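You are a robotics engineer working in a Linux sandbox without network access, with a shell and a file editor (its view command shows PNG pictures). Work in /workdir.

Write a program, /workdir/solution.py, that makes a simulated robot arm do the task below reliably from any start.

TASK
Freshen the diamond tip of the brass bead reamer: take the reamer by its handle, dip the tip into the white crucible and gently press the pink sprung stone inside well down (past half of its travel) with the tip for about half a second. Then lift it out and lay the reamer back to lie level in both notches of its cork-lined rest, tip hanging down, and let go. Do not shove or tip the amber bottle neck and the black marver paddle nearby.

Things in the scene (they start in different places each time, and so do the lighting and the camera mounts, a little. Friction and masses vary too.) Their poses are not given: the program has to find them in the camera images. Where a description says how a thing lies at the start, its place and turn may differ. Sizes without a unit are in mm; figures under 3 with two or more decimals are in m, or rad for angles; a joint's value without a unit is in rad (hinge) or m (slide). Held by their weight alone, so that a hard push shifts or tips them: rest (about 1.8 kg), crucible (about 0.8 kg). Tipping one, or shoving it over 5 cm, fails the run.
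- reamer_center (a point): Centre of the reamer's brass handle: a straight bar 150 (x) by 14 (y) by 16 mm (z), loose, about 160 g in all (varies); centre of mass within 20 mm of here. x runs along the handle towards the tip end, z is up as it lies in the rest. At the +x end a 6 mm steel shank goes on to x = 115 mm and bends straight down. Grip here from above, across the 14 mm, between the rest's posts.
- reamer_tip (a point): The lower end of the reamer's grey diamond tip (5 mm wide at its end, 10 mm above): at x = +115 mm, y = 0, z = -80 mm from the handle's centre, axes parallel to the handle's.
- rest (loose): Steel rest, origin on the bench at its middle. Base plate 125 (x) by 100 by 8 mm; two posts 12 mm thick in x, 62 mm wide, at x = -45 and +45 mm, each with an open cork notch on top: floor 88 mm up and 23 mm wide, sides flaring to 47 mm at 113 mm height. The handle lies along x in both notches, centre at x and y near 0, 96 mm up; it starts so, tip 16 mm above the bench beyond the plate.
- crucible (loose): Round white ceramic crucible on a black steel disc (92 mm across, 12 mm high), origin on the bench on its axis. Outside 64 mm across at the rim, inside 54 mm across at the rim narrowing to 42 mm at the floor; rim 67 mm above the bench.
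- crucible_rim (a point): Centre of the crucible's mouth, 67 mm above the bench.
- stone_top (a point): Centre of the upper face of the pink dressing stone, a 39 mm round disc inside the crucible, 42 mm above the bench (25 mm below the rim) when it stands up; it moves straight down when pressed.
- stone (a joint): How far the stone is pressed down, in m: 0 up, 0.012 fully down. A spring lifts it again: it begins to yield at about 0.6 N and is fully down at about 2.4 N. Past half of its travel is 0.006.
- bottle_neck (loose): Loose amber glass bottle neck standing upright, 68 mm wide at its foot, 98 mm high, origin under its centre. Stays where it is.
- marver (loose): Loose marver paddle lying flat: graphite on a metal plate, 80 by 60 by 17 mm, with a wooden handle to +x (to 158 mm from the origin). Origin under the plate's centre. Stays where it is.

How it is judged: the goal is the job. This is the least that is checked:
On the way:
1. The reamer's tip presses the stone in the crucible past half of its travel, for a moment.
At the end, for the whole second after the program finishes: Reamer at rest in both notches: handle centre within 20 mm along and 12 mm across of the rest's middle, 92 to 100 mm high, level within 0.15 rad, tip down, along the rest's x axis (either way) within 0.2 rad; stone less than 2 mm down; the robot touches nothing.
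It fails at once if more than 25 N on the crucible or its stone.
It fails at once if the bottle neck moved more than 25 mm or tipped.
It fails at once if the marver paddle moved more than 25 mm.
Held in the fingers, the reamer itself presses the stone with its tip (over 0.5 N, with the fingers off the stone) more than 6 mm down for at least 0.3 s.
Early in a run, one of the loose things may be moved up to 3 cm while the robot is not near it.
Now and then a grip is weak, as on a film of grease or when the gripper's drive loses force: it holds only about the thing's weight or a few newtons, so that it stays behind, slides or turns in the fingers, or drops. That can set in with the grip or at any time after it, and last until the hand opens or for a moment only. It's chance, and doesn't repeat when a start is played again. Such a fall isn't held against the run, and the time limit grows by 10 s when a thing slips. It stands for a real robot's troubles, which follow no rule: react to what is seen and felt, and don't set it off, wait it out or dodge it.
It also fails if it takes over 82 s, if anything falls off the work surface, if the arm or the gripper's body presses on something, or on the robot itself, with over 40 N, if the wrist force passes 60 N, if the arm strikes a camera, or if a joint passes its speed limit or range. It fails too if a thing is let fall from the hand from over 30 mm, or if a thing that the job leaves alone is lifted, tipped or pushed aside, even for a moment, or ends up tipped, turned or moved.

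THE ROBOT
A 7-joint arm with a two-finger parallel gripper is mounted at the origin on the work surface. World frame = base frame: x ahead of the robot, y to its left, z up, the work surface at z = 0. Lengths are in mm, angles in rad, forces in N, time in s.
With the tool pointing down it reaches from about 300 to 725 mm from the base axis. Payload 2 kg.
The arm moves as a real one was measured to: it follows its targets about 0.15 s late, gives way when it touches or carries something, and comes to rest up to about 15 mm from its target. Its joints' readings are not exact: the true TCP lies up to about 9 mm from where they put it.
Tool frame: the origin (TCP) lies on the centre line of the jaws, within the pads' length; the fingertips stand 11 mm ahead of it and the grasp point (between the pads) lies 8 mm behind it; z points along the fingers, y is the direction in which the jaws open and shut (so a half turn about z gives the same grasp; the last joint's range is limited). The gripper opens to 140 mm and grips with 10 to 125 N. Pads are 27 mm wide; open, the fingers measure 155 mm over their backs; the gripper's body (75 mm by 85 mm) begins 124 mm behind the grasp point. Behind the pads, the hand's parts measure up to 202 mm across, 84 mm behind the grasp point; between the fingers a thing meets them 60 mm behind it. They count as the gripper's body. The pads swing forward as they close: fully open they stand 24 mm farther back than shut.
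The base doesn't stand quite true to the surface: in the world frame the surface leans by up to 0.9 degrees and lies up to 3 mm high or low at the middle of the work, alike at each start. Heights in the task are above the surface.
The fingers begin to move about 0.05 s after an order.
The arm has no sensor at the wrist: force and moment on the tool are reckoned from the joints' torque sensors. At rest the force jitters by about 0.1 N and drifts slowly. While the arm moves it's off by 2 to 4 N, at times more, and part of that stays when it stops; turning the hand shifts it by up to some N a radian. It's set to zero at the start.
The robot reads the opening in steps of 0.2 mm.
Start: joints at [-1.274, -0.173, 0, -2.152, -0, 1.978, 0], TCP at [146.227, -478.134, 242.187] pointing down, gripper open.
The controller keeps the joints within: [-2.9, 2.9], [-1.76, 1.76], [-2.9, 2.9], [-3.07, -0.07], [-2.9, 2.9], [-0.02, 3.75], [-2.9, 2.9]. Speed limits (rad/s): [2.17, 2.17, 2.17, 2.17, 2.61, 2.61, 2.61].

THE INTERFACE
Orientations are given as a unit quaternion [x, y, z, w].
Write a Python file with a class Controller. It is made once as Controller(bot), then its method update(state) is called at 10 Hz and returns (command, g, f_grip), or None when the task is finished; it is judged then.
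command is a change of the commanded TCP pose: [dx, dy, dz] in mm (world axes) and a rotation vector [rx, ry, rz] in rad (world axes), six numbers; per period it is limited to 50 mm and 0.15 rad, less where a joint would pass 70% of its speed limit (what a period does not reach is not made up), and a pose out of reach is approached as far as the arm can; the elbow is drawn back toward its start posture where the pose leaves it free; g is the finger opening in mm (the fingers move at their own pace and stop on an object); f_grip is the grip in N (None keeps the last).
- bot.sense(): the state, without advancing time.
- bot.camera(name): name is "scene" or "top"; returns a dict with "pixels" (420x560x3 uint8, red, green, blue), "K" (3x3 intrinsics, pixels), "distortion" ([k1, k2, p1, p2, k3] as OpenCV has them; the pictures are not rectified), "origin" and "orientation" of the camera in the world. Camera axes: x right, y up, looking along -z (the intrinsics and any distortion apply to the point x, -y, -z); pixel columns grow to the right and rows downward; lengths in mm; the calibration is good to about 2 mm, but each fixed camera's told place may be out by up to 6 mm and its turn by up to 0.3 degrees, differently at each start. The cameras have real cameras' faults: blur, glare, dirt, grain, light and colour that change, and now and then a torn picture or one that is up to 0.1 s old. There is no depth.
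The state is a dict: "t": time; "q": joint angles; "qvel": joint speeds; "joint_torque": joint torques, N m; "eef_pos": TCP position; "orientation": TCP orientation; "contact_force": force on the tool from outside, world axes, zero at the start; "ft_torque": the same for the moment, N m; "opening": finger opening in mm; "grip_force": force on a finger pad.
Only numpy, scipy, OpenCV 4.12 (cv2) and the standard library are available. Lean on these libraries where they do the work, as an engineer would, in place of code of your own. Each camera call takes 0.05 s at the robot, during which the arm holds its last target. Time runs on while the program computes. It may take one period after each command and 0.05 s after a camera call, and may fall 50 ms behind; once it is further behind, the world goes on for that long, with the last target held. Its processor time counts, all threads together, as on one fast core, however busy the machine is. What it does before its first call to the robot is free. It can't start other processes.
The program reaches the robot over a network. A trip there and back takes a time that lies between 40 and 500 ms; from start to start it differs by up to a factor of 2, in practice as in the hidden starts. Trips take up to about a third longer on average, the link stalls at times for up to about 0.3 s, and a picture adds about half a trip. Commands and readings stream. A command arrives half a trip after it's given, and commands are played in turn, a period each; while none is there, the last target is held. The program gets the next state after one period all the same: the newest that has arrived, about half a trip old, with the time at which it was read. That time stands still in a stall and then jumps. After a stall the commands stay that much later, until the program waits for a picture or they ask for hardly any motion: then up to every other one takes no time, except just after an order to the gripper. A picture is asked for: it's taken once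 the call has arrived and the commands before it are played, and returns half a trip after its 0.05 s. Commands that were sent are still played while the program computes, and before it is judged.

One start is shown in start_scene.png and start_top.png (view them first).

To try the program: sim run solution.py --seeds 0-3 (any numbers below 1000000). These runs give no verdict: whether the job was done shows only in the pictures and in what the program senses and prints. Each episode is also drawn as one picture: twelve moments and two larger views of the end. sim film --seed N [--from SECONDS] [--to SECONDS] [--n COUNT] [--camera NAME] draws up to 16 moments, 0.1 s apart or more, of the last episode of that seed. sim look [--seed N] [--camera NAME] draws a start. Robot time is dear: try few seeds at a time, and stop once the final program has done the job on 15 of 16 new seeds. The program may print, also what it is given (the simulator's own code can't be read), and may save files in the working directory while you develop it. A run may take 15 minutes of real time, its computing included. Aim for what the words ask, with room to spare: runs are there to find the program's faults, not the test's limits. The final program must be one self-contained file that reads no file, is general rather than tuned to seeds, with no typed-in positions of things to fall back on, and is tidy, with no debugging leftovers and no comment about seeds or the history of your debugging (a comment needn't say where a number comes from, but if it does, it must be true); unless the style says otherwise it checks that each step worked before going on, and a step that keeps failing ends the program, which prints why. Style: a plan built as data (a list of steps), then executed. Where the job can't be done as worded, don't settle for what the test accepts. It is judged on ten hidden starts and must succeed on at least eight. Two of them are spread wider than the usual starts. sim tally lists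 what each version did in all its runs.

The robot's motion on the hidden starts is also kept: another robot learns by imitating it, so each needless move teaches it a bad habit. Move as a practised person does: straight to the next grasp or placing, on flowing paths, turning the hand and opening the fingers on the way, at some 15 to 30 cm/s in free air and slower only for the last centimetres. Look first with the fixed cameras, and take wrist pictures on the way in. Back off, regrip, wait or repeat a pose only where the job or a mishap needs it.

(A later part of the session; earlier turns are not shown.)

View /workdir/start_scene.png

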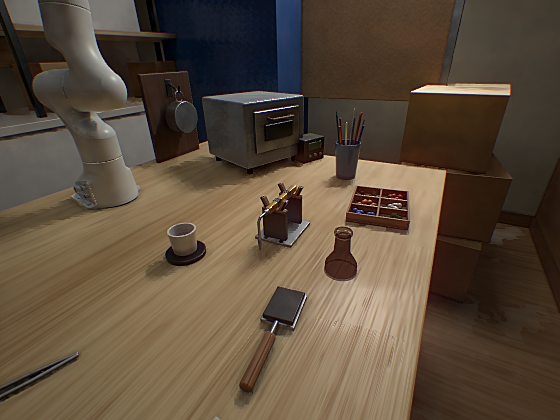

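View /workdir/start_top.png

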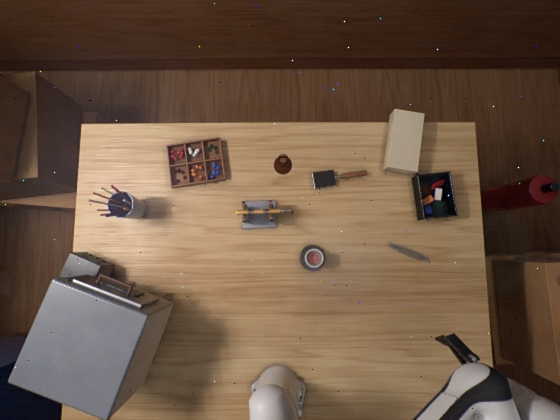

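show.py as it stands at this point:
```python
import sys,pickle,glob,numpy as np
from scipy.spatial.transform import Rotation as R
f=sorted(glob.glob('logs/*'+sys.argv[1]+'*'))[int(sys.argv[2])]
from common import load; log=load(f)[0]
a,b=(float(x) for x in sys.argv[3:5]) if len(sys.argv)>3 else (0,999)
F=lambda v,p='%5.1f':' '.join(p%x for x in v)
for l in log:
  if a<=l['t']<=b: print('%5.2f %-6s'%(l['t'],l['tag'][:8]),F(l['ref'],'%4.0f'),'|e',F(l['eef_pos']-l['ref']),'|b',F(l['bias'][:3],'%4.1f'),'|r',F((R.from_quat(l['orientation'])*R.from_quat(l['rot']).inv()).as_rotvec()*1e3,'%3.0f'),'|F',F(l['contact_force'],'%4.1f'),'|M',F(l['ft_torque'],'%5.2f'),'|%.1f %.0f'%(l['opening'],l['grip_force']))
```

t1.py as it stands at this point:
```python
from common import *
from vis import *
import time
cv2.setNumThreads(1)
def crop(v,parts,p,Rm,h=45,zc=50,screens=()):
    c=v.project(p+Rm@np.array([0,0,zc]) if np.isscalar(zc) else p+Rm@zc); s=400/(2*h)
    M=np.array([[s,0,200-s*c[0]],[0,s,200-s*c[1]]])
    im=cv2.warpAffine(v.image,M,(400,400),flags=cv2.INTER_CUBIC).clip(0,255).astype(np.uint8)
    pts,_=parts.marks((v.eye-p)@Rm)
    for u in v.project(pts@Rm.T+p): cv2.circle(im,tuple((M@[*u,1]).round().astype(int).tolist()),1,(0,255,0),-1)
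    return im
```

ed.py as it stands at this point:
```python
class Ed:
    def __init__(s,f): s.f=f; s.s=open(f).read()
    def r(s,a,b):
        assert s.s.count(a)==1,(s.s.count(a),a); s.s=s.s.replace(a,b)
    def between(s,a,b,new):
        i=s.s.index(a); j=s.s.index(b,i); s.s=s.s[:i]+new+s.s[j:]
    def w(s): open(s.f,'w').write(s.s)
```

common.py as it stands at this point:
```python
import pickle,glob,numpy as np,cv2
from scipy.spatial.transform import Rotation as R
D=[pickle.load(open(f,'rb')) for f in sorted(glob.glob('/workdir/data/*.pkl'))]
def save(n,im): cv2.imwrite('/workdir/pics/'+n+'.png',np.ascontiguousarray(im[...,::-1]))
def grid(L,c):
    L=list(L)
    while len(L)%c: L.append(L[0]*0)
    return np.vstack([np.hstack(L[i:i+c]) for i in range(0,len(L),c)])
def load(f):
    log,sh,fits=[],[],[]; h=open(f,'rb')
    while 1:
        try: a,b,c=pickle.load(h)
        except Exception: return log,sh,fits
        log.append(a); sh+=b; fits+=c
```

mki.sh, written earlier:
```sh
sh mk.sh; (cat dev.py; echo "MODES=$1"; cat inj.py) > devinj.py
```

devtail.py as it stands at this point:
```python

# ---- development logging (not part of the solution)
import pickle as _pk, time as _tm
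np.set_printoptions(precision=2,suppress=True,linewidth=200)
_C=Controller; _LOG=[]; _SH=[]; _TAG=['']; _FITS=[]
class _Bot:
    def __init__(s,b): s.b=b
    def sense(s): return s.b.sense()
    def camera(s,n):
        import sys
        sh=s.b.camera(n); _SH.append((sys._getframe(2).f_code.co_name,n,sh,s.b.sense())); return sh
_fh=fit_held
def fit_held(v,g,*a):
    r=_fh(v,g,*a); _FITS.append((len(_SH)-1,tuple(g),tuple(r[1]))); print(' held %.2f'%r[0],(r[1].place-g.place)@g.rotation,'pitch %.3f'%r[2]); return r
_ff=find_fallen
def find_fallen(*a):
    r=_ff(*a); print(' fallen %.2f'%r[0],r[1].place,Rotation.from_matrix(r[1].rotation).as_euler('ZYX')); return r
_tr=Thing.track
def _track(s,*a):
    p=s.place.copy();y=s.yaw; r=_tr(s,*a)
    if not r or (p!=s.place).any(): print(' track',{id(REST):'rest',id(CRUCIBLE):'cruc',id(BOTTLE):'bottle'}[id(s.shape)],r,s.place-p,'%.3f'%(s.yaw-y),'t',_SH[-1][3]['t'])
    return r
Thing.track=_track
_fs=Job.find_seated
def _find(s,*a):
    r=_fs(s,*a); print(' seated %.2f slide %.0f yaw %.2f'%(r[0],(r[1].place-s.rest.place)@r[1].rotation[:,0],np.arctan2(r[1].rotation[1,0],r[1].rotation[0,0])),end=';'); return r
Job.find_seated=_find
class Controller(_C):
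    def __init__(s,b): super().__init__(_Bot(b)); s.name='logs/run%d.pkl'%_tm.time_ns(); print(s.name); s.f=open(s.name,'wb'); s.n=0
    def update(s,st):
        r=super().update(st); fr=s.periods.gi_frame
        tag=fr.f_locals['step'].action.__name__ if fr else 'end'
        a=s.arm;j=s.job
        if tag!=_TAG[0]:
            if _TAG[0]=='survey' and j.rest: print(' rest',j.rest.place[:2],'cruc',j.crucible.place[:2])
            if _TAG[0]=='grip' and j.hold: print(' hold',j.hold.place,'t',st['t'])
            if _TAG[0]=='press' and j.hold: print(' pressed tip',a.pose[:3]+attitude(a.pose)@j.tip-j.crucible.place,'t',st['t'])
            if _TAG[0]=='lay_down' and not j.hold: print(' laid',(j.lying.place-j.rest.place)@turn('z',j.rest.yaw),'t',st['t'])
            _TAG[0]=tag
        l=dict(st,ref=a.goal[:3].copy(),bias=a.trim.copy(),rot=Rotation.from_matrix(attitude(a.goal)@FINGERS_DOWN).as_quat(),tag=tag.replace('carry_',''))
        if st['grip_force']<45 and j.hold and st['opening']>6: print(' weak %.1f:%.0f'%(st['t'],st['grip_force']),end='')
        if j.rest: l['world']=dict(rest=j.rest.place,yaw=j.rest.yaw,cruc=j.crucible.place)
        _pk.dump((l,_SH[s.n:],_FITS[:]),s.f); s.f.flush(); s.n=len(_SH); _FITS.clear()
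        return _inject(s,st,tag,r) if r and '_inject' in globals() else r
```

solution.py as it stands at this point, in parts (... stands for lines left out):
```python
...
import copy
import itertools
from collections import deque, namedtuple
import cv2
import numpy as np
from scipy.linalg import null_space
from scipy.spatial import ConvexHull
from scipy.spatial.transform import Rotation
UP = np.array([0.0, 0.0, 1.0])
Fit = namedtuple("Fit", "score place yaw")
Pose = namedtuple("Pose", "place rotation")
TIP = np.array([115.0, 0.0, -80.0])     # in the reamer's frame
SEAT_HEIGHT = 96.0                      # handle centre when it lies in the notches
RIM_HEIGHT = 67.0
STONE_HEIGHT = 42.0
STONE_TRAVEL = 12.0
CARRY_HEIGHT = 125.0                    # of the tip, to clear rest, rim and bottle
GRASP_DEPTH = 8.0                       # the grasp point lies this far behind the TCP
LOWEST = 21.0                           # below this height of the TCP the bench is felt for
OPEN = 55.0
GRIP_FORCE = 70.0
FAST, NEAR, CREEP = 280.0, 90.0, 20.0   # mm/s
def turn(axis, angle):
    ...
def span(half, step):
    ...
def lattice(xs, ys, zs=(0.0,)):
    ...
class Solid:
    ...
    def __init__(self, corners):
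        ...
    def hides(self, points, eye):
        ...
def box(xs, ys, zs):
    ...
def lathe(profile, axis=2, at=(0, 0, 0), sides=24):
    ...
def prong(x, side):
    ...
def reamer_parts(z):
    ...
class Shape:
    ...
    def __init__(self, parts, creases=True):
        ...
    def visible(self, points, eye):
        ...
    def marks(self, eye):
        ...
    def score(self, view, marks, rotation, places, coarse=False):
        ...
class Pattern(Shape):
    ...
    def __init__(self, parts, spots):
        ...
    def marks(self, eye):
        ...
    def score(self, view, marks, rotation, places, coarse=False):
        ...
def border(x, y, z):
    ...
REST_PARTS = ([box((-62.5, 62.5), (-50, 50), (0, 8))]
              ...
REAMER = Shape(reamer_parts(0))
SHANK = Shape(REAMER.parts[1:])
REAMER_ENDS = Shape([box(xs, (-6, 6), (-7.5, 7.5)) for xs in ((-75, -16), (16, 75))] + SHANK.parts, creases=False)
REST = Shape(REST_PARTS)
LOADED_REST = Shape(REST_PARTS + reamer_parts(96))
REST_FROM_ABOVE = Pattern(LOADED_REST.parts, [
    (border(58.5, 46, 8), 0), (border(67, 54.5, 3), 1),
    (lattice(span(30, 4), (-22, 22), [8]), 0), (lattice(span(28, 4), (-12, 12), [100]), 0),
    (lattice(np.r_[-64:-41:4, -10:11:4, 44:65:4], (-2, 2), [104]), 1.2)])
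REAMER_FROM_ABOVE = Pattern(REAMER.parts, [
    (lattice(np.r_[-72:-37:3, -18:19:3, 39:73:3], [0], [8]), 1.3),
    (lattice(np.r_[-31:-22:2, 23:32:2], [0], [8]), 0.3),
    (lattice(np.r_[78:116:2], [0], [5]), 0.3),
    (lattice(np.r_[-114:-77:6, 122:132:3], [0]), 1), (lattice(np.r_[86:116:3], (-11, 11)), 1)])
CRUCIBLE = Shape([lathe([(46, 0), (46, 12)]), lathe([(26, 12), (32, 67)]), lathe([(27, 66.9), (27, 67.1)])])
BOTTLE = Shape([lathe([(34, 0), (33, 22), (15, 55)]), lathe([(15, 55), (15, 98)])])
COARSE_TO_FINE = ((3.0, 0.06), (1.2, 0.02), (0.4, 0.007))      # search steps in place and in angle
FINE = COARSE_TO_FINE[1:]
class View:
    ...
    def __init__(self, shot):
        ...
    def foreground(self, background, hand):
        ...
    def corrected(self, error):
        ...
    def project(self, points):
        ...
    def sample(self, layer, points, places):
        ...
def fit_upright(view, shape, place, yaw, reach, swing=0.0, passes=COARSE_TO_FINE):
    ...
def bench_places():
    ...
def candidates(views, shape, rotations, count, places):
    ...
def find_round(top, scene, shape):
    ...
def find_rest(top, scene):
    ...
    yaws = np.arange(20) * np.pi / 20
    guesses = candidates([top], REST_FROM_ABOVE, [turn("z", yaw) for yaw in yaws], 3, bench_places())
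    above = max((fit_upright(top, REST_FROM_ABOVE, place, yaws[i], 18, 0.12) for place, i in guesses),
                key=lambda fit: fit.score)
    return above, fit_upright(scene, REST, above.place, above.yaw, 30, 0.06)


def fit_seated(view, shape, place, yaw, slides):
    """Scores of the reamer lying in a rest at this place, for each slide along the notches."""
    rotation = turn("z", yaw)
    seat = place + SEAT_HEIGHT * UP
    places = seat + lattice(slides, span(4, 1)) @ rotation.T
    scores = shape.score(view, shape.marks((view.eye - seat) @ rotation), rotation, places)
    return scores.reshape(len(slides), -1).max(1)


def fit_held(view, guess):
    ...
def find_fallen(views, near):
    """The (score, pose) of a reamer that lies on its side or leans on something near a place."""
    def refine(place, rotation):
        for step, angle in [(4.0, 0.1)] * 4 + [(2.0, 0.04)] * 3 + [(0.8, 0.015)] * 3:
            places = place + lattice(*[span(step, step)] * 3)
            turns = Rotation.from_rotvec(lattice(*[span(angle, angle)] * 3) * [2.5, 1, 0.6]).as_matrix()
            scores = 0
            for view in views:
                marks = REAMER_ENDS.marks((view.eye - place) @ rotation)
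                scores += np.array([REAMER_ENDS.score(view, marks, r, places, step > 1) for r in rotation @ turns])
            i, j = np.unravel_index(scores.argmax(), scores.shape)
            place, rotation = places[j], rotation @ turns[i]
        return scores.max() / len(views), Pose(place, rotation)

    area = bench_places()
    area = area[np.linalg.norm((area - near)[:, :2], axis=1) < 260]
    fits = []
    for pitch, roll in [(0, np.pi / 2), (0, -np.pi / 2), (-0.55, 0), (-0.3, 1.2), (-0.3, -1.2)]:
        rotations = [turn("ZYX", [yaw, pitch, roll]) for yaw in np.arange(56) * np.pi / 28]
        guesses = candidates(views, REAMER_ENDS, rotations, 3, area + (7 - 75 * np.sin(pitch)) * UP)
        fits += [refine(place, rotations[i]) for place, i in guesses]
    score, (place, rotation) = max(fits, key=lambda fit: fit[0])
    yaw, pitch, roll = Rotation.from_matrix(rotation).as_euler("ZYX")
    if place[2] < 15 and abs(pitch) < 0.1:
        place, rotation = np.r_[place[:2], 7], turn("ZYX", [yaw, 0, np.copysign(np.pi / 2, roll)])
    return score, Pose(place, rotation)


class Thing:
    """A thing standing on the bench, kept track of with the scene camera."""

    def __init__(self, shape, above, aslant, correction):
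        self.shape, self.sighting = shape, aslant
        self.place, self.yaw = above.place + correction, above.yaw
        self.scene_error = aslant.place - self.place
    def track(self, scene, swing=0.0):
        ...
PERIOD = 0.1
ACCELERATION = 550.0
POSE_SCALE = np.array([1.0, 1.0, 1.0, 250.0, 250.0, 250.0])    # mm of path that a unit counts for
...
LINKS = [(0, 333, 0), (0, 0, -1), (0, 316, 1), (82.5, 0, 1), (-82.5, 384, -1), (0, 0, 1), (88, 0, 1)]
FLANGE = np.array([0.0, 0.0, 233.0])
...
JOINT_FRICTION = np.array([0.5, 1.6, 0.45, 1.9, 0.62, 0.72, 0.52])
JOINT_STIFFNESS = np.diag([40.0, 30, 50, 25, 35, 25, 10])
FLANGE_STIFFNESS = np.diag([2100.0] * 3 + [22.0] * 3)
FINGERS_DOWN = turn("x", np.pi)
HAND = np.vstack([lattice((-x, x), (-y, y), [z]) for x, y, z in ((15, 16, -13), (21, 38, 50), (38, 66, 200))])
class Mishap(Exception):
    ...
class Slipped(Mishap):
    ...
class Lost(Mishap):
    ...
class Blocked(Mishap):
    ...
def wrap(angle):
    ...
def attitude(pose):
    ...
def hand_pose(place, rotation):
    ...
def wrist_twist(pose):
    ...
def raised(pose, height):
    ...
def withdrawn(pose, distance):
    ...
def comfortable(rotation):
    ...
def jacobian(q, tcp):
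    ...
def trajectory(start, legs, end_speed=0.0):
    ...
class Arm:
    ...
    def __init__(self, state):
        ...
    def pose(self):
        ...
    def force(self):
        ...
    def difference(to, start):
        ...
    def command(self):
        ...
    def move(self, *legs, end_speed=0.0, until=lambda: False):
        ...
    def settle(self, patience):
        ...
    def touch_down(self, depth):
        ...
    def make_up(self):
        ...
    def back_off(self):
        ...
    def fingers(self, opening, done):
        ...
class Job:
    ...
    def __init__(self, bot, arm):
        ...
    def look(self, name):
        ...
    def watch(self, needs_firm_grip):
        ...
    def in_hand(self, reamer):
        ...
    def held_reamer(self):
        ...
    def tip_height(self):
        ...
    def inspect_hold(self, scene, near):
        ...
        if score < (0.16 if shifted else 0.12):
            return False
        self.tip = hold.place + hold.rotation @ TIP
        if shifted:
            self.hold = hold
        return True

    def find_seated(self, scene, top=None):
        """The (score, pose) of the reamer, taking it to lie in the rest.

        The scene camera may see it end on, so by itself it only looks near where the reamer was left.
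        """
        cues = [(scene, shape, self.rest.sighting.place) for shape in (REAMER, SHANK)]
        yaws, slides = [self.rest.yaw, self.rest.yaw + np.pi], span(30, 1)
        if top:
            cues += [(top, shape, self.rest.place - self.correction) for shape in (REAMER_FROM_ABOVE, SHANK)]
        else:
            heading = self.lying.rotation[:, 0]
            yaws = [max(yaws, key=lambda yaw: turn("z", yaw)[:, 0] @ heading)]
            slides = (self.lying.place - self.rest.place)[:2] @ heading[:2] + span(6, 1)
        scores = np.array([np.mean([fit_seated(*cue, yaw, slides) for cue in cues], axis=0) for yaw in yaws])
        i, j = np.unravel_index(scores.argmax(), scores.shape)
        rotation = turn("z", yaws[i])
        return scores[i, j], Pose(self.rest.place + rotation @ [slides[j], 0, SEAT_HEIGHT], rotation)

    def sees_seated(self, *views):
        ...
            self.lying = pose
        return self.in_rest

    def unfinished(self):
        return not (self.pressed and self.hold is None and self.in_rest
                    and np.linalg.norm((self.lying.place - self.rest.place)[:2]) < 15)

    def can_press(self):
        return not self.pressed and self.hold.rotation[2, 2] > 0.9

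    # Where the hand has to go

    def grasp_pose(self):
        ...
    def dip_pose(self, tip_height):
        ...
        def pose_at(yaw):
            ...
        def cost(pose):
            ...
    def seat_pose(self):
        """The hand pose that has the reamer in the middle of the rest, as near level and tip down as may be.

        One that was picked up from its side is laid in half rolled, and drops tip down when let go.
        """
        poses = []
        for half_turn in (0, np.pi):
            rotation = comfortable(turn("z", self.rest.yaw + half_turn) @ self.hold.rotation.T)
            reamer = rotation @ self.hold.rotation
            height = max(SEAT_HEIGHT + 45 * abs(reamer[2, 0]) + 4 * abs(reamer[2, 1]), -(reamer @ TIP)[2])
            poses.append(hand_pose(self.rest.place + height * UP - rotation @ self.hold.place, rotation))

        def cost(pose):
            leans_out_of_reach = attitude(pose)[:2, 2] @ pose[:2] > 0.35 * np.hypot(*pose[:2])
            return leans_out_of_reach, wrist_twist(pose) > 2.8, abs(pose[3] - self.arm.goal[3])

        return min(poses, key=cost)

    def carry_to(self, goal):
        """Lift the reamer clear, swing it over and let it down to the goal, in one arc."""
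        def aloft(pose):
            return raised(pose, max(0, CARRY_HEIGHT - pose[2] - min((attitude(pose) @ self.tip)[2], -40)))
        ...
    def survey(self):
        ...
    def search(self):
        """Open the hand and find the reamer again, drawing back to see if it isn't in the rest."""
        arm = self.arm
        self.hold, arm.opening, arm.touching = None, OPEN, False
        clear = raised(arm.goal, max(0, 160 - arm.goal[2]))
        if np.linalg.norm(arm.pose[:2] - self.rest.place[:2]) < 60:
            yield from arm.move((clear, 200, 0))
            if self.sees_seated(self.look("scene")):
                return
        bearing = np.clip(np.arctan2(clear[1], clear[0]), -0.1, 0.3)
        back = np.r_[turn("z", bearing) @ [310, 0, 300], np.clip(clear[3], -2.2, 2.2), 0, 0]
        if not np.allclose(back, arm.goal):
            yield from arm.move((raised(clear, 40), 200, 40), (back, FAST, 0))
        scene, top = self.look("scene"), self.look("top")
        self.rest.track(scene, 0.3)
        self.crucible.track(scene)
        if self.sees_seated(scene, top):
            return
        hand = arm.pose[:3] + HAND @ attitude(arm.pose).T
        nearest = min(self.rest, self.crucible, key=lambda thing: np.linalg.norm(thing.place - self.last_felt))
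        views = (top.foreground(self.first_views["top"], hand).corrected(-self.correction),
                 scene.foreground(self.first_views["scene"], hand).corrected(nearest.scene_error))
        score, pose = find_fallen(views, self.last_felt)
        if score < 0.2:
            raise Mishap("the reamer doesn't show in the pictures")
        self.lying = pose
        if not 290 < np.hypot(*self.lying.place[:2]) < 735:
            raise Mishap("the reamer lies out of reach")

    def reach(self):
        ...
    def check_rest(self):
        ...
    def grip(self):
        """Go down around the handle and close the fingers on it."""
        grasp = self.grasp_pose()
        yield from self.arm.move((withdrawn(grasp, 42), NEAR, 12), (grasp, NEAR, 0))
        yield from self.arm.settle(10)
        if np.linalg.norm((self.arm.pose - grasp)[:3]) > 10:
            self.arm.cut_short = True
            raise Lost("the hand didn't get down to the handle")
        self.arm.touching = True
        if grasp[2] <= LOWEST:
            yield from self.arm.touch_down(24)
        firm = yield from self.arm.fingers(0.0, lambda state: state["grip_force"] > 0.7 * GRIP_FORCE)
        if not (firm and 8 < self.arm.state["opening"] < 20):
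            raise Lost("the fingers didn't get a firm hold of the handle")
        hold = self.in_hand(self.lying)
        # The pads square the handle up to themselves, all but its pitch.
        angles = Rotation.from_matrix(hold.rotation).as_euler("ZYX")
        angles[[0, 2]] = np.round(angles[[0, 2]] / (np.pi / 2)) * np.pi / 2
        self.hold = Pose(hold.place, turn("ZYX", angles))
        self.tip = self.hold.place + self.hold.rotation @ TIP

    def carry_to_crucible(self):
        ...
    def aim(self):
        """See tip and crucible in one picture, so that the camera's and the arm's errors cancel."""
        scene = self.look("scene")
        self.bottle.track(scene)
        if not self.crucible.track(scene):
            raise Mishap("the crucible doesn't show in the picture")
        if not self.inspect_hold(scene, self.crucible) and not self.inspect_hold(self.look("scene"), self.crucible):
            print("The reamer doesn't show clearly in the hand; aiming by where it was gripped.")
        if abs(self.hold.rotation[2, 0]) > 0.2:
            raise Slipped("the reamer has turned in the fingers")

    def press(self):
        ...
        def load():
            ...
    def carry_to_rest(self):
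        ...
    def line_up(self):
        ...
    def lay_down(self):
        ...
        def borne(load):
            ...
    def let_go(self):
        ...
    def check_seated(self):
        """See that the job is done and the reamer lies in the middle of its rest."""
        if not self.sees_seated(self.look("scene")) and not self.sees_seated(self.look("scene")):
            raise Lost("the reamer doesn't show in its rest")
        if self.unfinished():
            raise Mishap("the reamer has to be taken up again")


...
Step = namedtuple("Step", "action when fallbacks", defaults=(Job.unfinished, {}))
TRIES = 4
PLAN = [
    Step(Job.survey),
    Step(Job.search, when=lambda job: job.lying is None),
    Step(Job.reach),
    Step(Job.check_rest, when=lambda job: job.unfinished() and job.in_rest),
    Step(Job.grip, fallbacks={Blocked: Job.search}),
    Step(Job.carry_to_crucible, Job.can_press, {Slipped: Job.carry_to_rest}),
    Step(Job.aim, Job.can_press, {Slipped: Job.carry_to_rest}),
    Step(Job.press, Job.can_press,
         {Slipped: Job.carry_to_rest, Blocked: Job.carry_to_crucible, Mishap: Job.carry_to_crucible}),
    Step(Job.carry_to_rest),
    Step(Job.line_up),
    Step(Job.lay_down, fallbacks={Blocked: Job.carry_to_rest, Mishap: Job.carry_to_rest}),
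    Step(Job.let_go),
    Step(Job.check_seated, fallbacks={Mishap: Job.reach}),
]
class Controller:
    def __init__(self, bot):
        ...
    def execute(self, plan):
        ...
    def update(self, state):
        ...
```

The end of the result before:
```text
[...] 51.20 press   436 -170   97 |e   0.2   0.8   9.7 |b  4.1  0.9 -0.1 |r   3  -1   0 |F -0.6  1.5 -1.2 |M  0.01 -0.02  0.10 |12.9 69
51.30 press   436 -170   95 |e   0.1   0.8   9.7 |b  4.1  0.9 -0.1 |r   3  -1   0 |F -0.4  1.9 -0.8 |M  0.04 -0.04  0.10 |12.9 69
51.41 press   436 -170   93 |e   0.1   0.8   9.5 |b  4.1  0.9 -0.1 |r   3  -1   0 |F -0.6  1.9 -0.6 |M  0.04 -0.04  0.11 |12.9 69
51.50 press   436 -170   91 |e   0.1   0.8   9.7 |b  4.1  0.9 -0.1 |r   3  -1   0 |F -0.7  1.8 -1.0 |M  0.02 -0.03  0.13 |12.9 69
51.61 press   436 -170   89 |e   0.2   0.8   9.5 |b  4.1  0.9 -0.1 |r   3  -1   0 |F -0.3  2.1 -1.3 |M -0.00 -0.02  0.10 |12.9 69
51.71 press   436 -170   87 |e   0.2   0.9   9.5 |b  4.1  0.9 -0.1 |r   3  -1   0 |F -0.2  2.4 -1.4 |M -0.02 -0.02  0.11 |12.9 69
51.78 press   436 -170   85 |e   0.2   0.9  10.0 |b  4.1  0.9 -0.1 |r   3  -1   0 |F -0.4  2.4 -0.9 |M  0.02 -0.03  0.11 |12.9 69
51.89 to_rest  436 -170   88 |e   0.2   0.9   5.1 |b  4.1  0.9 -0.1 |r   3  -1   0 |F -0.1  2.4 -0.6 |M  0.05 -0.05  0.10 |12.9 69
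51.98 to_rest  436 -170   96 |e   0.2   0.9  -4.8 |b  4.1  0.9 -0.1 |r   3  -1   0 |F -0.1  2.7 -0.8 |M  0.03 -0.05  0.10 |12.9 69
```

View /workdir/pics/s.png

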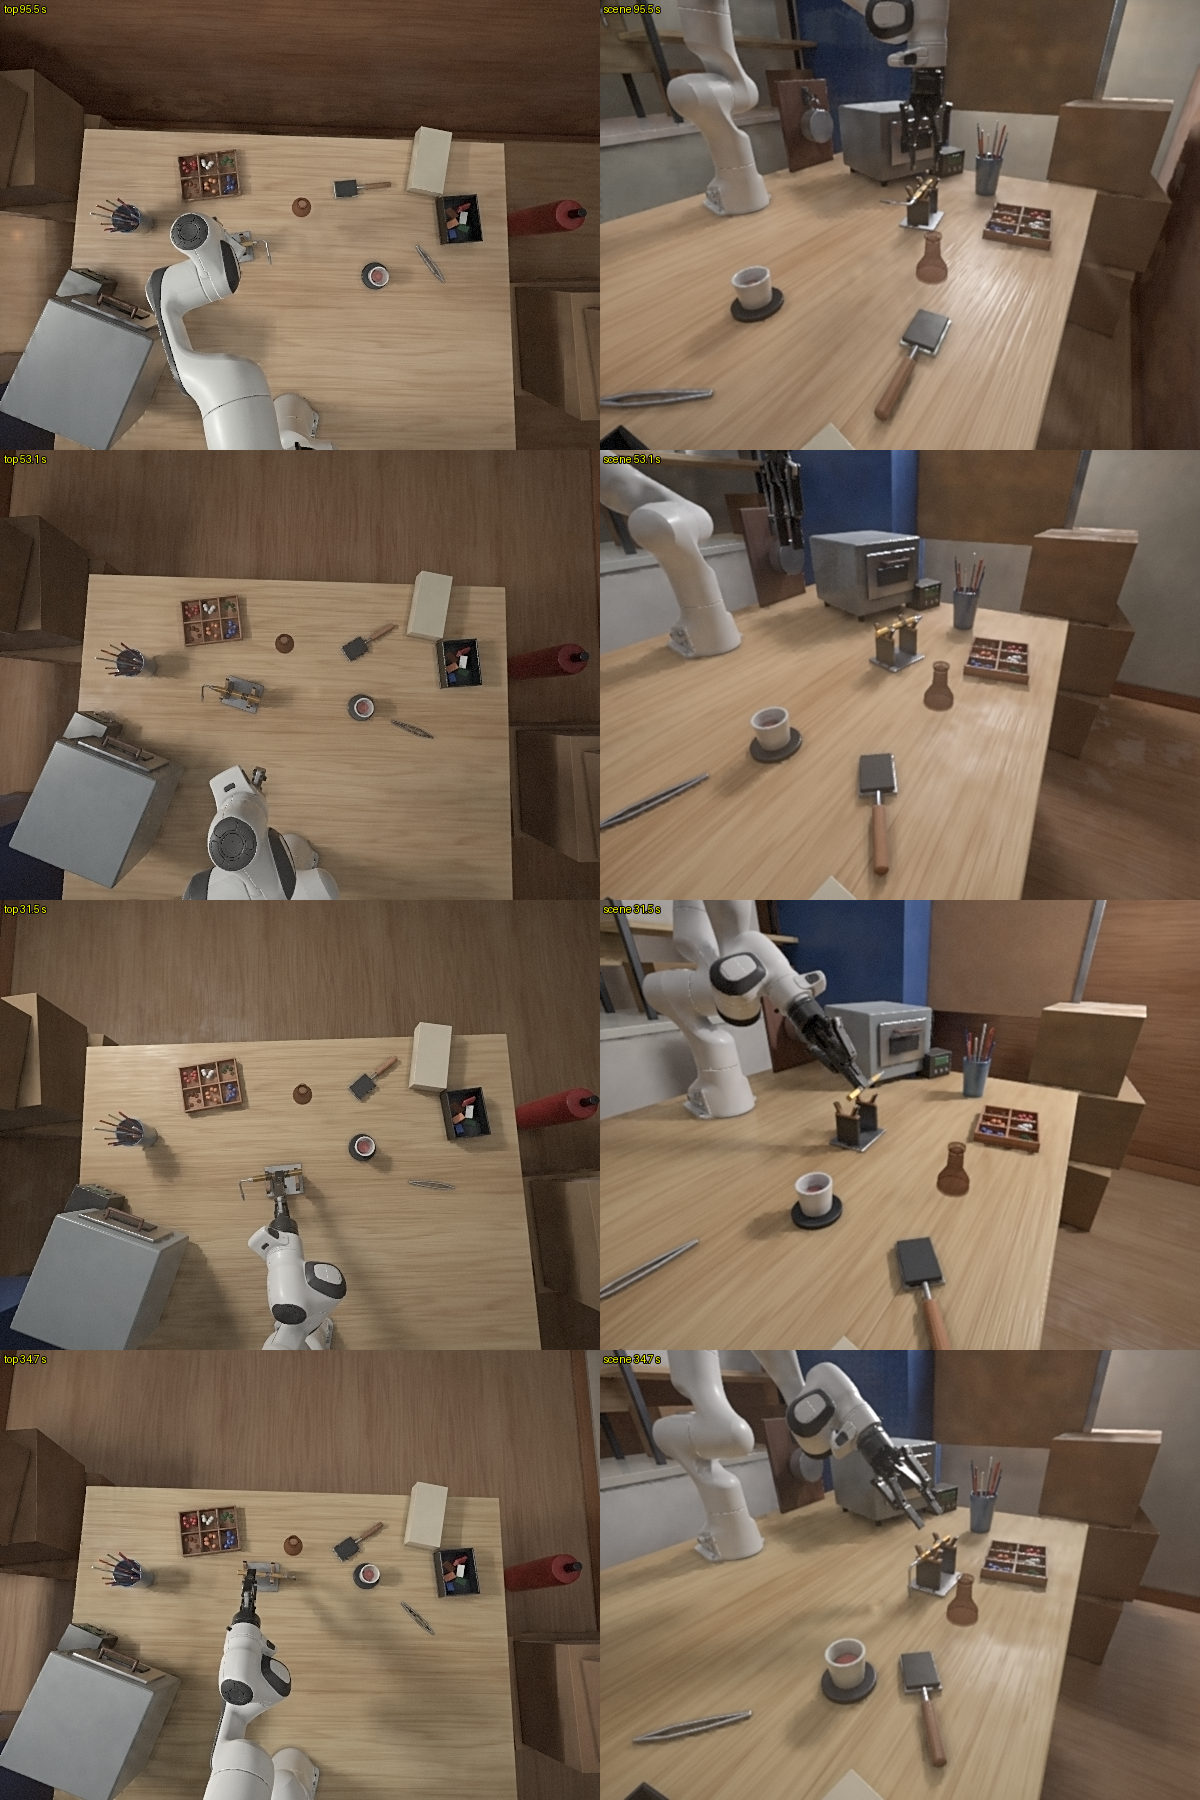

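```bash
cd /workdir; python3 show.py 517163 0 21 24.5 | awk 'NR%2'; cat > t12.py <<'E'
from t1 import *
from solution import *
import sys
L=[]
for k in sys.argv[1:]:
    log,sh,fits=load(glob.glob('logs/run*%s*'%k)[0])
    for i,g,r in fits[:4]:
        L.append(crop(View(sh[i][2]),REAMER_ENDS,*r,75,np.array([50,0,-45])))
log,sh,fits=load(glob.glob('logs/run*744628*')[0]); i=[i for i,x in enumerate(sh) if x[:2]==('search','top')][0]
for x in sh[i-1:i+1]: L.append(crop(View(x[2]),REAMER_ENDS,np.array([527,43,7.]),turn('ZYX',[1.91,0,1.57]),60,0))
save('s',grid(L,3))
E
python3 t12.py 517163
```

View /workdir/pics/s.png

```text
21.08 press   420 -178  163 |e  -2.1  -2.9  -1.9 |b  0.9  3.3  1.0 |r  -1  12  -1 |F  0.2 -1.0 -3.7 |M  0.05 -0.01 -0.05 |14.6 70
21.59 press   421 -170  156 |e  -1.1  -7.0   1.6 |b  0.9  3.1  1.9 |r   2  15   2 |F -0.6 -1.0 -4.2 |M -0.11  0.04  0.02 |14.6 70
21.79 press   421 -170  145 |e   0.6  -2.8  13.1 |b  0.9  3.3  2.3 |r   3  13   6 |F -0.6 -1.3 -4.3 |M -0.19 -0.00  0.04 |14.6 70
21.99 press   421 -170  134 |e   0.5   3.8  18.0 |b  0.8  2.8  2.3 |r   3   9  10 |F -0.2  0.3 -3.9 |M -0.03  0.02  0.03 |14.6 70
22.19 press   421 -170  129 |e  -1.8   3.0  13.3 |b  1.0  2.3  2.3 |r   3   7   4 |F -0.6  1.2 -2.0 |M -0.08  0.02  0.07 |14.6 70
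22.38 press   421 -170  125 |e   1.0   2.1   9.2 |b  1.0  2.0  2.3 |r  -0  -2   1 |F -0.0  0.4 -2.7 |M -0.16 -0.39  0.20 |14.6 71
22.59 press   421 -170  121 |e   3.1   1.2   7.8 |b  0.5  1.8  2.3 |r  -2  -5  -1 |F  1.0  0.1 -2.4 |M -0.16 -0.47  0.19 |14.6 71
22.79 press   421 -170  117 |e   3.7   0.8   9.0 |b  0.3  1.7  2.3 |r  -3  -8  -3 |F  1.0 -0.4 -1.5 |M -0.14 -0.61  0.21 |14.6 71
22.99 press   421 -170  113 |e   4.2   0.4   9.7 |b  0.3  1.7  2.3 |r  -4 -11  -1 |F  0.6 -0.4 -1.2 |M -0.21 -0.76  0.32 |14.6 71
23.18 press   421 -170  109 |e   4.9   0.1   9.9 |b  0.3  1.7  2.3 |r  -5 -13   2 |F  1.0 -0.5 -1.0 |M -0.26 -0.85  0.33 |14.6 71
23.38 press   421 -170  106 |e   5.7  -0.1   9.6 |b  0.3  1.7  2.3 |r  -5 -15   5 |F  1.1  0.2 -0.7 |M -0.31 -0.93  0.39 |14.6 71
23.59 press   421 -170  103 |e   6.6  -0.2   9.3 |b  0.3  1.7  2.3 |r  -6 -17   9 |F  1.8  0.1 -0.6 |M -0.35 -1.00  0.37 |14.6 71
23.79 press   421 -170   99 |e   5.0   0.6   8.7 |b  0.3  1.7  2.3 |r  -3 -13   9 |F  1.6 -0.5 -1.7 |M -0.24 -0.84  0.31 |14.6 71
23.99 press   421 -170   95 |e   5.7   0.4  10.2 |b  0.3  1.7  2.3 |r  -3 -14  11 |F  1.3 -1.0 -1.0 |M -0.21 -0.91  0.34 |14.6 71
24.19 press   421 -170   91 |e   6.3   0.3  10.5 |b  0.3  1.7  2.3 |r  -4 -17  14 |F  1.5 -1.0 -1.4 |M -0.29 -0.98  0.37 |14.6 71
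24.39 to_rest  421 -170  101 |e   7.2   0.1  -3.5 |b  0.3  1.7  2.3 |r  -5 -18  16 |F  2.3 -1.0 -0.9 |M -0.27 -1.07  0.38 |14.6 71
```

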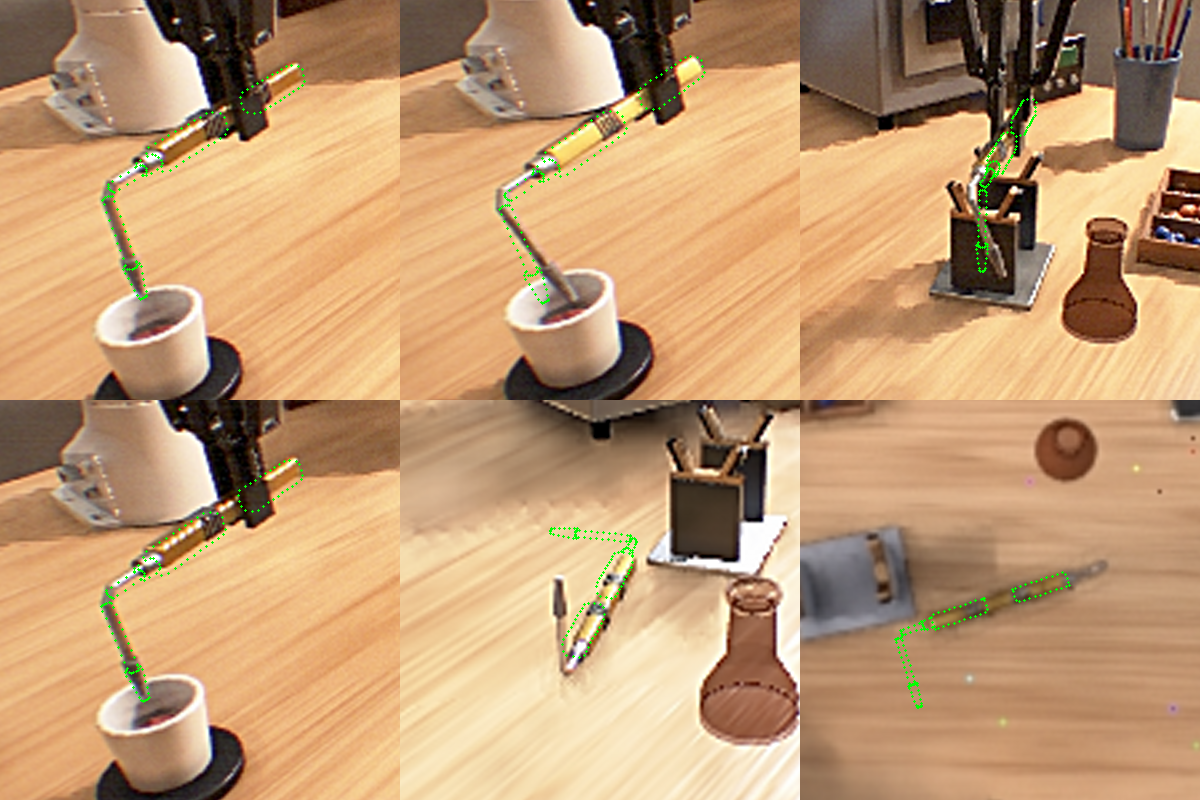

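```bash
cd /workdir; python3 - <<'E'
from ed import Ed
e=Ed('ctl.py')
e.r("[(0, np.pi / 2), (0, -np.pi / 2), (-0.55","[(0, np.pi / 2), (0, -np.pi / 2), (0, np.pi), (-0.55")
e.r("np.copysign(np.pi / 2, roll)","squared(roll)")
e.r("np.round(angles[[0, 2]] / (np.pi / 2)) * np.pi / 2","squared(angles[[0, 2]])")
e.r("lies on its side or leans on something near a place","lies on the bench or leans on something, near a place")
e.r('''def fit_seated(view, shape, place, yaw, slides):''','''def fit_seated(view, shape, place, yaw, roll, slides):''')
e.r('''    rotation = turn("z", yaw)
    seat = place + SEAT_HEIGHT * UP
    places = seat + lattice(slides, span(4, 1)) @ rotation.T''','''    rotation = turn("ZX", [yaw, roll])
    seat = place + SEAT_HEIGHT * UP
    places = seat + lattice(slides, span(4, 1)) @ turn("z", yaw).T''')
e.r("def find_seated(self, scene, top=None):","def find_seated(self, scene, top=None, rolls=(0.0,)):")
e.between("        scores = np.array([np.mean([fit_seated","    def can_press",'''        turns = list(itertools.product(yaws, rolls))
        scores = np.array([np.mean([fit_seated(*cue, yaw, roll, slides) for cue in cues], axis=0) - 0.02 * bool(roll)
                           for yaw, roll in turns])
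        i, j = np.unravel_index(scores.argmax(), scores.shape)
        rotation = turn("ZX", turns[i])
        return scores[i, j], Pose(self.rest.place + slides[j] * rotation[:, 0] + SEAT_HEIGHT * UP, rotation)

    def sees_seated(self, *views, rolls=(0.0,)):
        score, pose = self.find_seated(*views, rolls=rolls)
        self.in_rest = score > 0.7 * self.first_scores[len(views)]
        if self.in_rest:
            self.lying = pose
        return self.in_rest

    def unfinished(self):
        return not (self.pressed and self.hold is None and self.in_rest and tip_down(self.lying)
                    and np.linalg.norm((self.lying.place - self.rest.place)[:2]) < 15)

''')
e.r("not self.pressed and self.hold.rotation[2, 2] > 0.9","not self.pressed and tip_down(self.hold)")
e.r("class Thing:",'''def tip_down(reamer):
    return reamer.rotation[2, 2] > np.cos(0.21)


class Thing:''')
e.r("        if abs(self.hold.rotation[2, 0]) > 0.2:","        if not tip_down(self.hold):")
e.r('''        if np.linalg.norm(arm.pose[:2] - self.rest.place[:2]) < 60:''','''        rolls = span(np.pi, np.pi / 14)
        if self.in_rest and np.linalg.norm(arm.pose[:2] - self.rest.place[:2]) < 60:''')
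e.r('''            if self.sees_seated(self.look("scene")):''','''            if self.sees_seated(self.look("scene"), rolls=rolls) and tip_down(self.lying):''')
e.r("if self.sees_seated(scene, top):","if self.sees_seated(scene, top, rolls=rolls):")
e.r('''        if not self.sees_seated(self.look("scene")) and''','''        if not tip_down(self.lying):
            raise Lost("the reamer was let go askew and needs a closer look")
        if not self.sees_seated(self.look("scene")) and''')
e.between("            leans_out_of_reach =","        return min(poses, key=cost)",'''            # Near the base the wrist has to lean outward, or the arm folds up; far from it, inward.
            radius = np.linalg.norm(self.rest.place)
            lean = attitude(pose)[:, 2] @ self.rest.place / radius
            return (lean if radius > 520 else -lean) > 0.35, wrist_twist(pose) > 2.8, abs(pose[3] - self.arm.goal[3])

''')
e.w()
e=Ed('vis.py'); e.r("def span(",'''def squared(angle):
    """The nearest multiple of a quarter turn."""
    return np.round(angle / (np.pi / 2)) * np.pi / 2


def span('''); e.w()
e=Ed('devtail.py'); e.r("def _find(s,*a):\n    r=_fs(s,*a);","def _find(s,*a,**k):\n    r=_fs(s,*a,**k); print(' roll %.2f'%Rotation.from_matrix(r[1].rotation).as_euler('ZYX')[2],end='') if r[1].rotation[2,2]<.99 else 0;"); e.w()
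E
sh mki.sh "['aim']"; sim run devinj.py --seeds 10 | grep -v -e printed;  sh mki.sh "['back']"; sim run devinj.py --seeds 30-31 | grep -v -e printed; sh mki.sh "['carry']"; sim run devinj.py --seeds 8 | grep -v -e printed
cat > t13.py <<'E'
from common import *
# look for torn pictures: row-band shifts against the run's first picture
n=0
for f in sorted(glob.glob('logs/run*')):
    log,sh,_=load(f); G={}
    for i,x in enumerate(sh):
        g=cv2.Sobel(cv2.GaussianBlur(x[2]['pixels'].mean(2).astype(np.float32),(0,0),1),-1,1,0); b=G.setdefault(x[1],g); n+=1
        s=[int(cv2.matchTemplate(g[y:y+20],b[y:y+20,40:-40],cv2.TM_CCORR_NORMED).argmax())-40 for y in range(0,420,20)]
        if sum(v!=0 for v in s)>3: print(f[-10:],i,x[:2],s)
print(n)
E
python3 t13.py
```

```text
seed 10: ran (52.48 s, 19.5 s of it while the program computed)
  peaks (forces smoothed over 0.04 s; joint_speed as a share of its limit): {'wrist_N': 6.93, 'joint_speed': 0.67}
    /workdir/devinj.py:148: RuntimeWarning: invalid value encountered in divide
      return samples @ (warmth - warmth.mean()) / (len(warmth) * warmth.std() * np.hypot(samples.std(1), 0.02))
    logs/run1799219930172496001.pkl
     seated 0.47 slide -1 yaw -1.84; seated 0.34 slide 0 yaw -1.84; INJECT aim
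     track cruc True [  6.4 -20.2   0. ] 0.000 t 4.6333
     hold [-2.18 -2.93 11.52] t 6.5417
     weak 7.6:29 weak 7.7:10 held 0.41 [  0.38   4.09 -10.82] pitch 0.141
     weak 9.9:0 weak 10.0:0 weak 10.1:010.2 s, press: the grip has gone weak
     pressed tip [ 7.46  0.   75.93] t 10.2083
     weak 10.2:0 weak 10.3:0 weak 10.4:010.5 s, carry_to_rest: the reamer slipped out of the fingers
     roll -3.14 seated nan slide -30 yaw -1.84; fallen 0.36 [ 589.4 -133.     7. ] [-1.56  0.    3.14]
     hold [ 1.78 -3.2  -9.02] t 21.075
     held 0.09 [4.26 0.72 1.16] pitch -0.063
     laid [  0.32  -0.08 100.22] t 27.525
    29.7 s, check_seated: the reamer was let go askew and needs a closer look
     roll -3.14 seated nan slide -30 yaw -1.84; fallen 0.19 [538.  182.8   7. ] [-1.85  0.    3.14]
    34.1 s, search: the reamer doesn't show in the pictures
     roll -3.14 seated nan slide -30 yaw -1.84; fallen 0.19 [538.  182.8   7. ] [-1.85  0.   -3.14]
    38.4 s, search: the reamer doesn't show in the pictures
     roll -3.14 seated nan slide -30 yaw -1.84; fallen 0.19 [538.  182.8   7. ] [-1.85  0.   -3.14]
    42.6 s, search: the reamer doesn't show in the pictures
     roll -3.14 seated nan slide -30 yaw -1.84; fallen 0.20 [538.  183.6   7. ] [-1.85  0.   -3.14]
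    47.2 s, search: the reamer doesn't show in the pictures
    Giving up: search failed 4 times.
seed 10 drawn, picture: /workdir/pics/film_49_10.png
1 run
seed 30: ran (49.53 s, 8.52 s of it while the program computed)
  peaks (forces smoothed over 0.04 s; joint_speed as a share of its limit): {'wrist_N': 9.8, 'joint_speed': 0.69}
    logs/run1799219979709223982.pkl
     seated 0.38 slide 2 yaw -1.49; seated 0.23 slide 0 yaw -1.49; INJECT back
     track cruc True [16.6 12.   0. ] 0.000 t 4.15
     hold [ 0.39 -1.34  8.43] t 5.7583
     held 0.25 [-1.06  2.32 -3.56] pitch -0.035
     pressed tip [ 0.98  0.23 32.42] t 10.5
     weak 11.4:0 weak 11.5:0 weak 11.6:0 weak 11.7:0 weak 11.8:0 weak 11.9:012.0 s, carry_to_rest: the reamer slipped out of the fingers
     roll 2.69 seated 0.03 slide -4 yaw -1.49; roll 1.80 seated 0.12 slide -30 yaw 1.65; fallen 0.35 [582.8 -92.8   7. ] [-1.13  0.    1.57]
    23.3 s, grip: the hand has run into something
     roll 1.80 seated 0.11 slide -30 yaw 1.65; fallen 0.33 [587.8 -86.    7. ] [-1.14  0.    1.57]
     hold [-1.52 -1.27 -8.14] t 35.4
     held 0.30 [-5.16  1.81  0.8 ] pitch 0.000
     laid [ 0.57  0.04 96.3 ] t 41.9417
    44.0 s, check_seated: the reamer was let go askew and needs a closer look
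     seated 0.37 slide -2 yaw -1.49;Done: the stone was pressed and the reamer lies in its rest.
seed 31: ran (51.95 s, 8.14 s of it while the program computed)
  peaks (forces smoothed over 0.04 s; joint_speed as a share of its limit): {'wrist_N': 8.2, 'joint_speed': 0.71}
    logs/run1799219979699485785.pkl
     seated 0.40 slide 0 yaw -1.61; seated 0.28 slide -2 yaw -1.61; INJECT back
     track cruc True [-16.2   7.2   0. ] 0.000 t 4.5333
     hold [ 1.09 -0.94 10.14] t 6.0333
     held 0.34 [-1.02  1.24 -1.41] pitch -0.015
     pressed tip [-0.54  1.93 32.51] t 10.8417
     weak 12.1:0 weak 12.2:0 weak 12.3:0 weak 12.4:0 weak 12.5:0 weak 12.6:012.7 s, carry_to_rest: the reamer slipped out of the fingers
     seated 0.07 slide -2 yaw -1.61; roll -1.80 seated 0.12 slide -1 yaw 1.53; fallen 0.28 [666.4 -41.2   7. ] [-1.22  0.   -1.57]
    24.6 s, grip: the hand has run into something
     roll 1.57 seated 0.12 slide -14 yaw 1.53; fallen 0.30 [675.4 -37.2   7. ] [-1.25  0.   -1.57]
     hold [-1.09 -1.57 -8.48] t 36.8833
     held 0.29 [ 6.23 -9.16 -2.7 ] pitch -0.009
     laid [ -2.6    1.44 104.07] t 43.9583
    46.1 s, check_seated: the reamer was let go askew and needs a closer look
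     seated 0.35 slide 7 yaw -1.61;Done: the stone was pressed and the reamer lies in its rest.
seed 30 drawn, picture: /workdir/pics/film_51_30.png
seed 31 drawn, picture: /workdir/pics/film_51_31.png
2 run
seed 8: ran (59.26 s, 8.08 s of it while the program computed)
  peaks (forces smoothed over 0.04 s; joint_speed as a share of its limit): {'wrist_N': 10.36, 'joint_speed': 0.52}
    logs/run1799220020263988499.pkl
     seated 0.44 slide 3 yaw -1.35; seated 0.34 slide 2 yaw -1.35; INJECT carry
     track cruc True [15.  3.  0.] 0.000 t 4.6833
     hold [-1.82 -1.44 10.39] t 6.1833
     weak 7.6:0 weak 7.7:0 weak 7.8:07.9 s, carry_to_crucible: the grip has gone weak
     weak 7.9:0 weak 8.0:0 weak 8.1:0 weak 8.2:08.3 s, carry_to_rest: the reamer slipped out of the fingers
     roll 1.57 seated 0.12 slide -7 yaw 1.79; fallen 0.35 [451.8  44.    7. ] [-1.6   0.   -1.57]
     hold [-0.11 -3.2  -5.12] t 18.525
     weak 18.8:13 weak 18.9:3 weak 19.0:3 weak 19.1:219.2 s, carry_to_rest: the reamer slipped out of the fingers
     roll 1.57 seated 0.13 slide -1 yaw 1.79; fallen 0.32 [458.   44.2   7. ] [-1.59  0.   -1.57]
     hold [ 1.05 -3.17 -5.55] t 29.975
     held 0.24 [-1.41 -0.5   1.07] pitch -0.030
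     laid [-4.63 -1.4  99.19] t 35.8833
    38.0 s, check_seated: the reamer was let go askew and needs a closer look
     seated 0.40 slide 12 yaw -1.35; hold [0.53 0.65 7.16] t 46.4917
     held 0.34 [ 0.03  1.62 -4.13] pitch -0.005
     pressed tip [ 2.04  1.49 28.42] t 51.85
     held 0.13 [-2.47  0.52  2.  ] pitch 0.003
     laid [-0.24 -0.41 95.41] t 56.375
     seated 0.31 slide -5 yaw -1.35;Done: the stone was pressed and the reamer lies in its rest.
seed 8 drawn, picture: /workdir/pics/film_52_8.png
1 run
087813.pkl 3 ('aim', 'scene') [-9, -4, 1, 1, 0, 0, 0, 0, 0, 0, 0, 0, 0, 0, 0, 0, 0, 0, 0, 0, 0]
593434.pkl 2 ('check_rest', 'scene') [-1, 0, 2, 5, 0, 0, 0, 0, 0, 0, 0, 0, 8, 0, 0, 0, 0, 0, 0, 0, 0]
593434.pkl 3 ('aim', 'scene') [-1, 0, 1, 2, 0, 0, 0, 0, 0, 0, 0, 0, 8, 0, 0, 0, 0, 0, 0, 0, 0]
593434.pkl 4 ('line_up', 'scene') [1, 1, 1, -1, 0, 0, 0, 0, 0, 0, 0, 0, 8, 0, 0, 0, 0, 0, 0, 0, 0]
593434.pkl 5 ('check_seated', 'scene') [1, 1, 0, -1, 0, 0, 0, 0, 0, 0, 0, 0, 8, 0, 0, 0, 0, 0, 0, 0, 0]
555455.pkl 3 ('aim', 'scene') [1, 1, 1, 2, 0, 0, 0, 0, 0, 0, 0, 0, 0, 0, 0, 0, 0, 0, 0, 0, 0]
874213.pkl 3 ('aim', 'scene') [1, 1, 1, 2, 0, 0, 0, 0, 0, 0, 0, 0, 0, 0, 0, 0, 0, 0, 0, 0, 0]
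556114.pkl 8 ('aim', 'scene') [33, -10, -6, -1, -1, 0, 0, 0, 0, 0, 0, 0, 0, 0, 0, 0, 0, 0, 0, 0, 0]
987179.pkl 2 ('check_rest', 'scene') [-1, 0, 2, 4, 0, 0, 0, 0, 0, 0, 0, 0, 8, 0, 0, 0, 0, 0, 0, 0, 0]
987179.pkl 3 ('aim', 'scene') [-1, 0, 1, 2, 0, 0, 0, 0, 0, 0, 0, 0, 8, 0, 0, 0, 0, 0, 0, 0, 0]
987179.pkl 4 ('line_up', 'scene') [6, 1, 1, -1, 0, 0, 0, 0, 0, 0, 0, 0, 8, 0, 0, 0, 0, 0, 0, 0, 0]
077517.pkl 3 ('aim', 'scene') [-5, -1, 1, 1, 0, 0, 0, 0, 0, 0, 0, 0, 0, 0, 0, 0, 0, 0, 0, 0, 0]
069335.pkl 2 ('check_rest', 'scene') [-1, -4, 0, 6, 5, 0, 0, 0, 0, 0, 0, 0, 0, 0, 0, 0, 0, 0, 0, 0, 0]
069335.pkl 3 ('aim', 'scene') [8, 6, 3, 3, 1, 0, 0, 0, 0, 0, 0, 0, 0, 0, 0, 0, 0, 0, 0, 0, 0]
109131.pkl 2 ('check_rest', 'scene') [-2, -1, 2, 4, 1, 0, 0, 0, 0, 0, 0, 0, 0, -8, 0, 0, 0, 0, 0, 0, 0]
109131.pkl 3 ('aim', 'scene') [-9, -5, -8, 3, 1, 0, 0, 0, 0, 0, 0, 0, 0, -8, 0, 0, 0, 0, 0, 0, 0]
109131.pkl 4 ('line_up', 'scene') [4, 2, 1, -2, -1, 0, 0, 0, 0, 0, 0, 0, 0, -8, 0, 0, 0, 0, 0, 0, 0]
109131.pkl 5 ('check_seated', 'scene') [1, 1, 0, -4, 0, 0, 0, 0, 0, 0, 0, 0, 0, -8, 0, 0, 0, 0, 0, 0, 0]
953039.pkl 2 ('check_rest', 'scene') [-2, -1, 2, 4, 1, 0, 0, 0, 0, 0, 0, 0, 0, -8, 0, 0, 0, 0, 0, 0, 0]
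953039.pkl 3 ('search', 'scene') [0, -24, -15, 2, 0, 0, 0, 0, 0, 0, 0, 0, 0, -8, 0, 0, 0, 0, 0, 0, 0]
953039.pkl 5 ('search', 'scene') [0, -24, -15, 2, 0, 0, 0, 0, 0, 0, 0, 0, 0, -8, 0, 0, 0, 0, 0, 0, 0]
953039.pkl 7 ('search', 'scene') [0, -24, -16, 2, 0, 0, 0, 0, 0, 0, 0, 0, 0, -8, 0, 0, 0, 0, 0, 0, 0]
953039.pkl 9 ('search', 'scene') [0, -24, -16, 2, 0, 0, 0, 0, 0, 0, 0, 0, 0, -8, 0, 0, 0, 0, 0, 0, 0]
902885.pkl 3 ('aim', 'scene') [-5, -1, 2, 2, 0, 0, 0, 0, 0, 0, 0, 0, 0, 0, 0, 0, 0, 0, 0, 0, 0]
261124.pkl 4 ('line_up', 'scene') [1, 1, 1, 2, 0, 0, 0, 0, 0, 0, 0, 0, 0, 0, 0, 0, 0, 0, 0, 0, 0]
031467.pkl 2 ('check_rest', 'scene') [0, -3, 1, 4, 3, 0, 0, 0, 0, 0, 0, 0, 0, 0, 0, 0, 0, 0, 0, 0, 0]
640135.pkl 3 ('aim', 'scene') [-16, -10, -5, 3, 0, 0, 0, 0, 0, 0, 0, 0, 0, 0, 0, 0, 0, 0, 0, 0, 0]
266572.pkl 3 ('aim', 'scene') [-5, -1, 2, 2, 0, 0, 0, 0, 0, 0, 0, 0, 0, 0, 0, 0, 0, 0, 0, 0, 0]
266572.pkl 6 ('line_up', 'scene') [-14, -8, -5, -6, 0, 0, 0, 0, 0, 0, 0, 0, 0, 0, 0, 0, 0, 0, 0, 0, 0]
266572.pkl 7 ('check_seated', 'scene') [-18, -10, -8, -8, 0, 0, 0, 0, 0, 0, 0, 0, 0, 0, 0, 0, 0, 0, 0, 0, 0]
569305.pkl 2 ('check_rest', 'scene') [0, 0, -1, 5, 5, 0, 0, 0, 0, 0, 0, 0, 0, 0, 11, 0, 0, 0, 0, 0, 0]
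569305.pkl 3 ('aim', 'scene') [0, 0, -1, 3, 1, 0, 0, 0, 0, 0, 0, 0, 0, 0, 11, 0, 0, 0, 0, 0, 0]
444019.pkl 2 ('check_rest', 'scene') [0, 1, 1, 4, 1, 0, 0, 0, 0, 0, 0, 0, 0, 0, 0, 0, 0, 0, 0, 0, 0]
444019.pkl 7 ('line_up', 'scene') [0, 9, 3, -2, -1, 0, 0, 0, 0, 0, 0, 0, 0, 0, 0, 0, 0, 0, 0, 0, 0]
444019.pkl 8 ('check_seated', 'scene') [6, 4, 2, 1, 0, 0, 0, 0, 0, 0, 0, 0, 0, 0, 0, 0, 0, 0, 0, 0, 0]
496001.pkl 3 ('aim', 'scene') [-5, -1, 2, 2, 0, 0, 0, 0, 0, 0, 0, 0, 0, 0, 0, 0, 0, 0, 0, 0, 0]
485785.pkl 2 ('check_rest', 'scene') [0, 1, 1, 4, 1, 0, 0, 0, 0, 0, 0, 0, 0, 0, 0, 0, 0, 0, 0, 0, 0]
485785.pkl 9 ('line_up', 'scene') [0, 8, 2, -2, -1, 0, 0, 0, 0, 0, 0, 0, 0, 0, 0, 0, 0, 0, 0, 0, 0]
223982.pkl 3 ('aim', 'scene') [0, 0, -1, 3, 1, 0, 0, 0, 0, 0, 0, 0, 0, 0, 11, 0, 0, 0, 0, 0, 0]
223982.pkl 7 ('search', 'scene') [-16, -27, 0, 0, 1, 0, 0, 0, 0, 0, 0, 0, 0, 0, 11, 0, 0, 0, 0, 0, 0]
223982.pkl 9 ('line_up', 'scene') [36, 0, 14, 0, -1, 0, 0, 0, 0, 0, 0, 0, 0, 0, 11, 0, 0, 0, 0, 0, 0]
344
```

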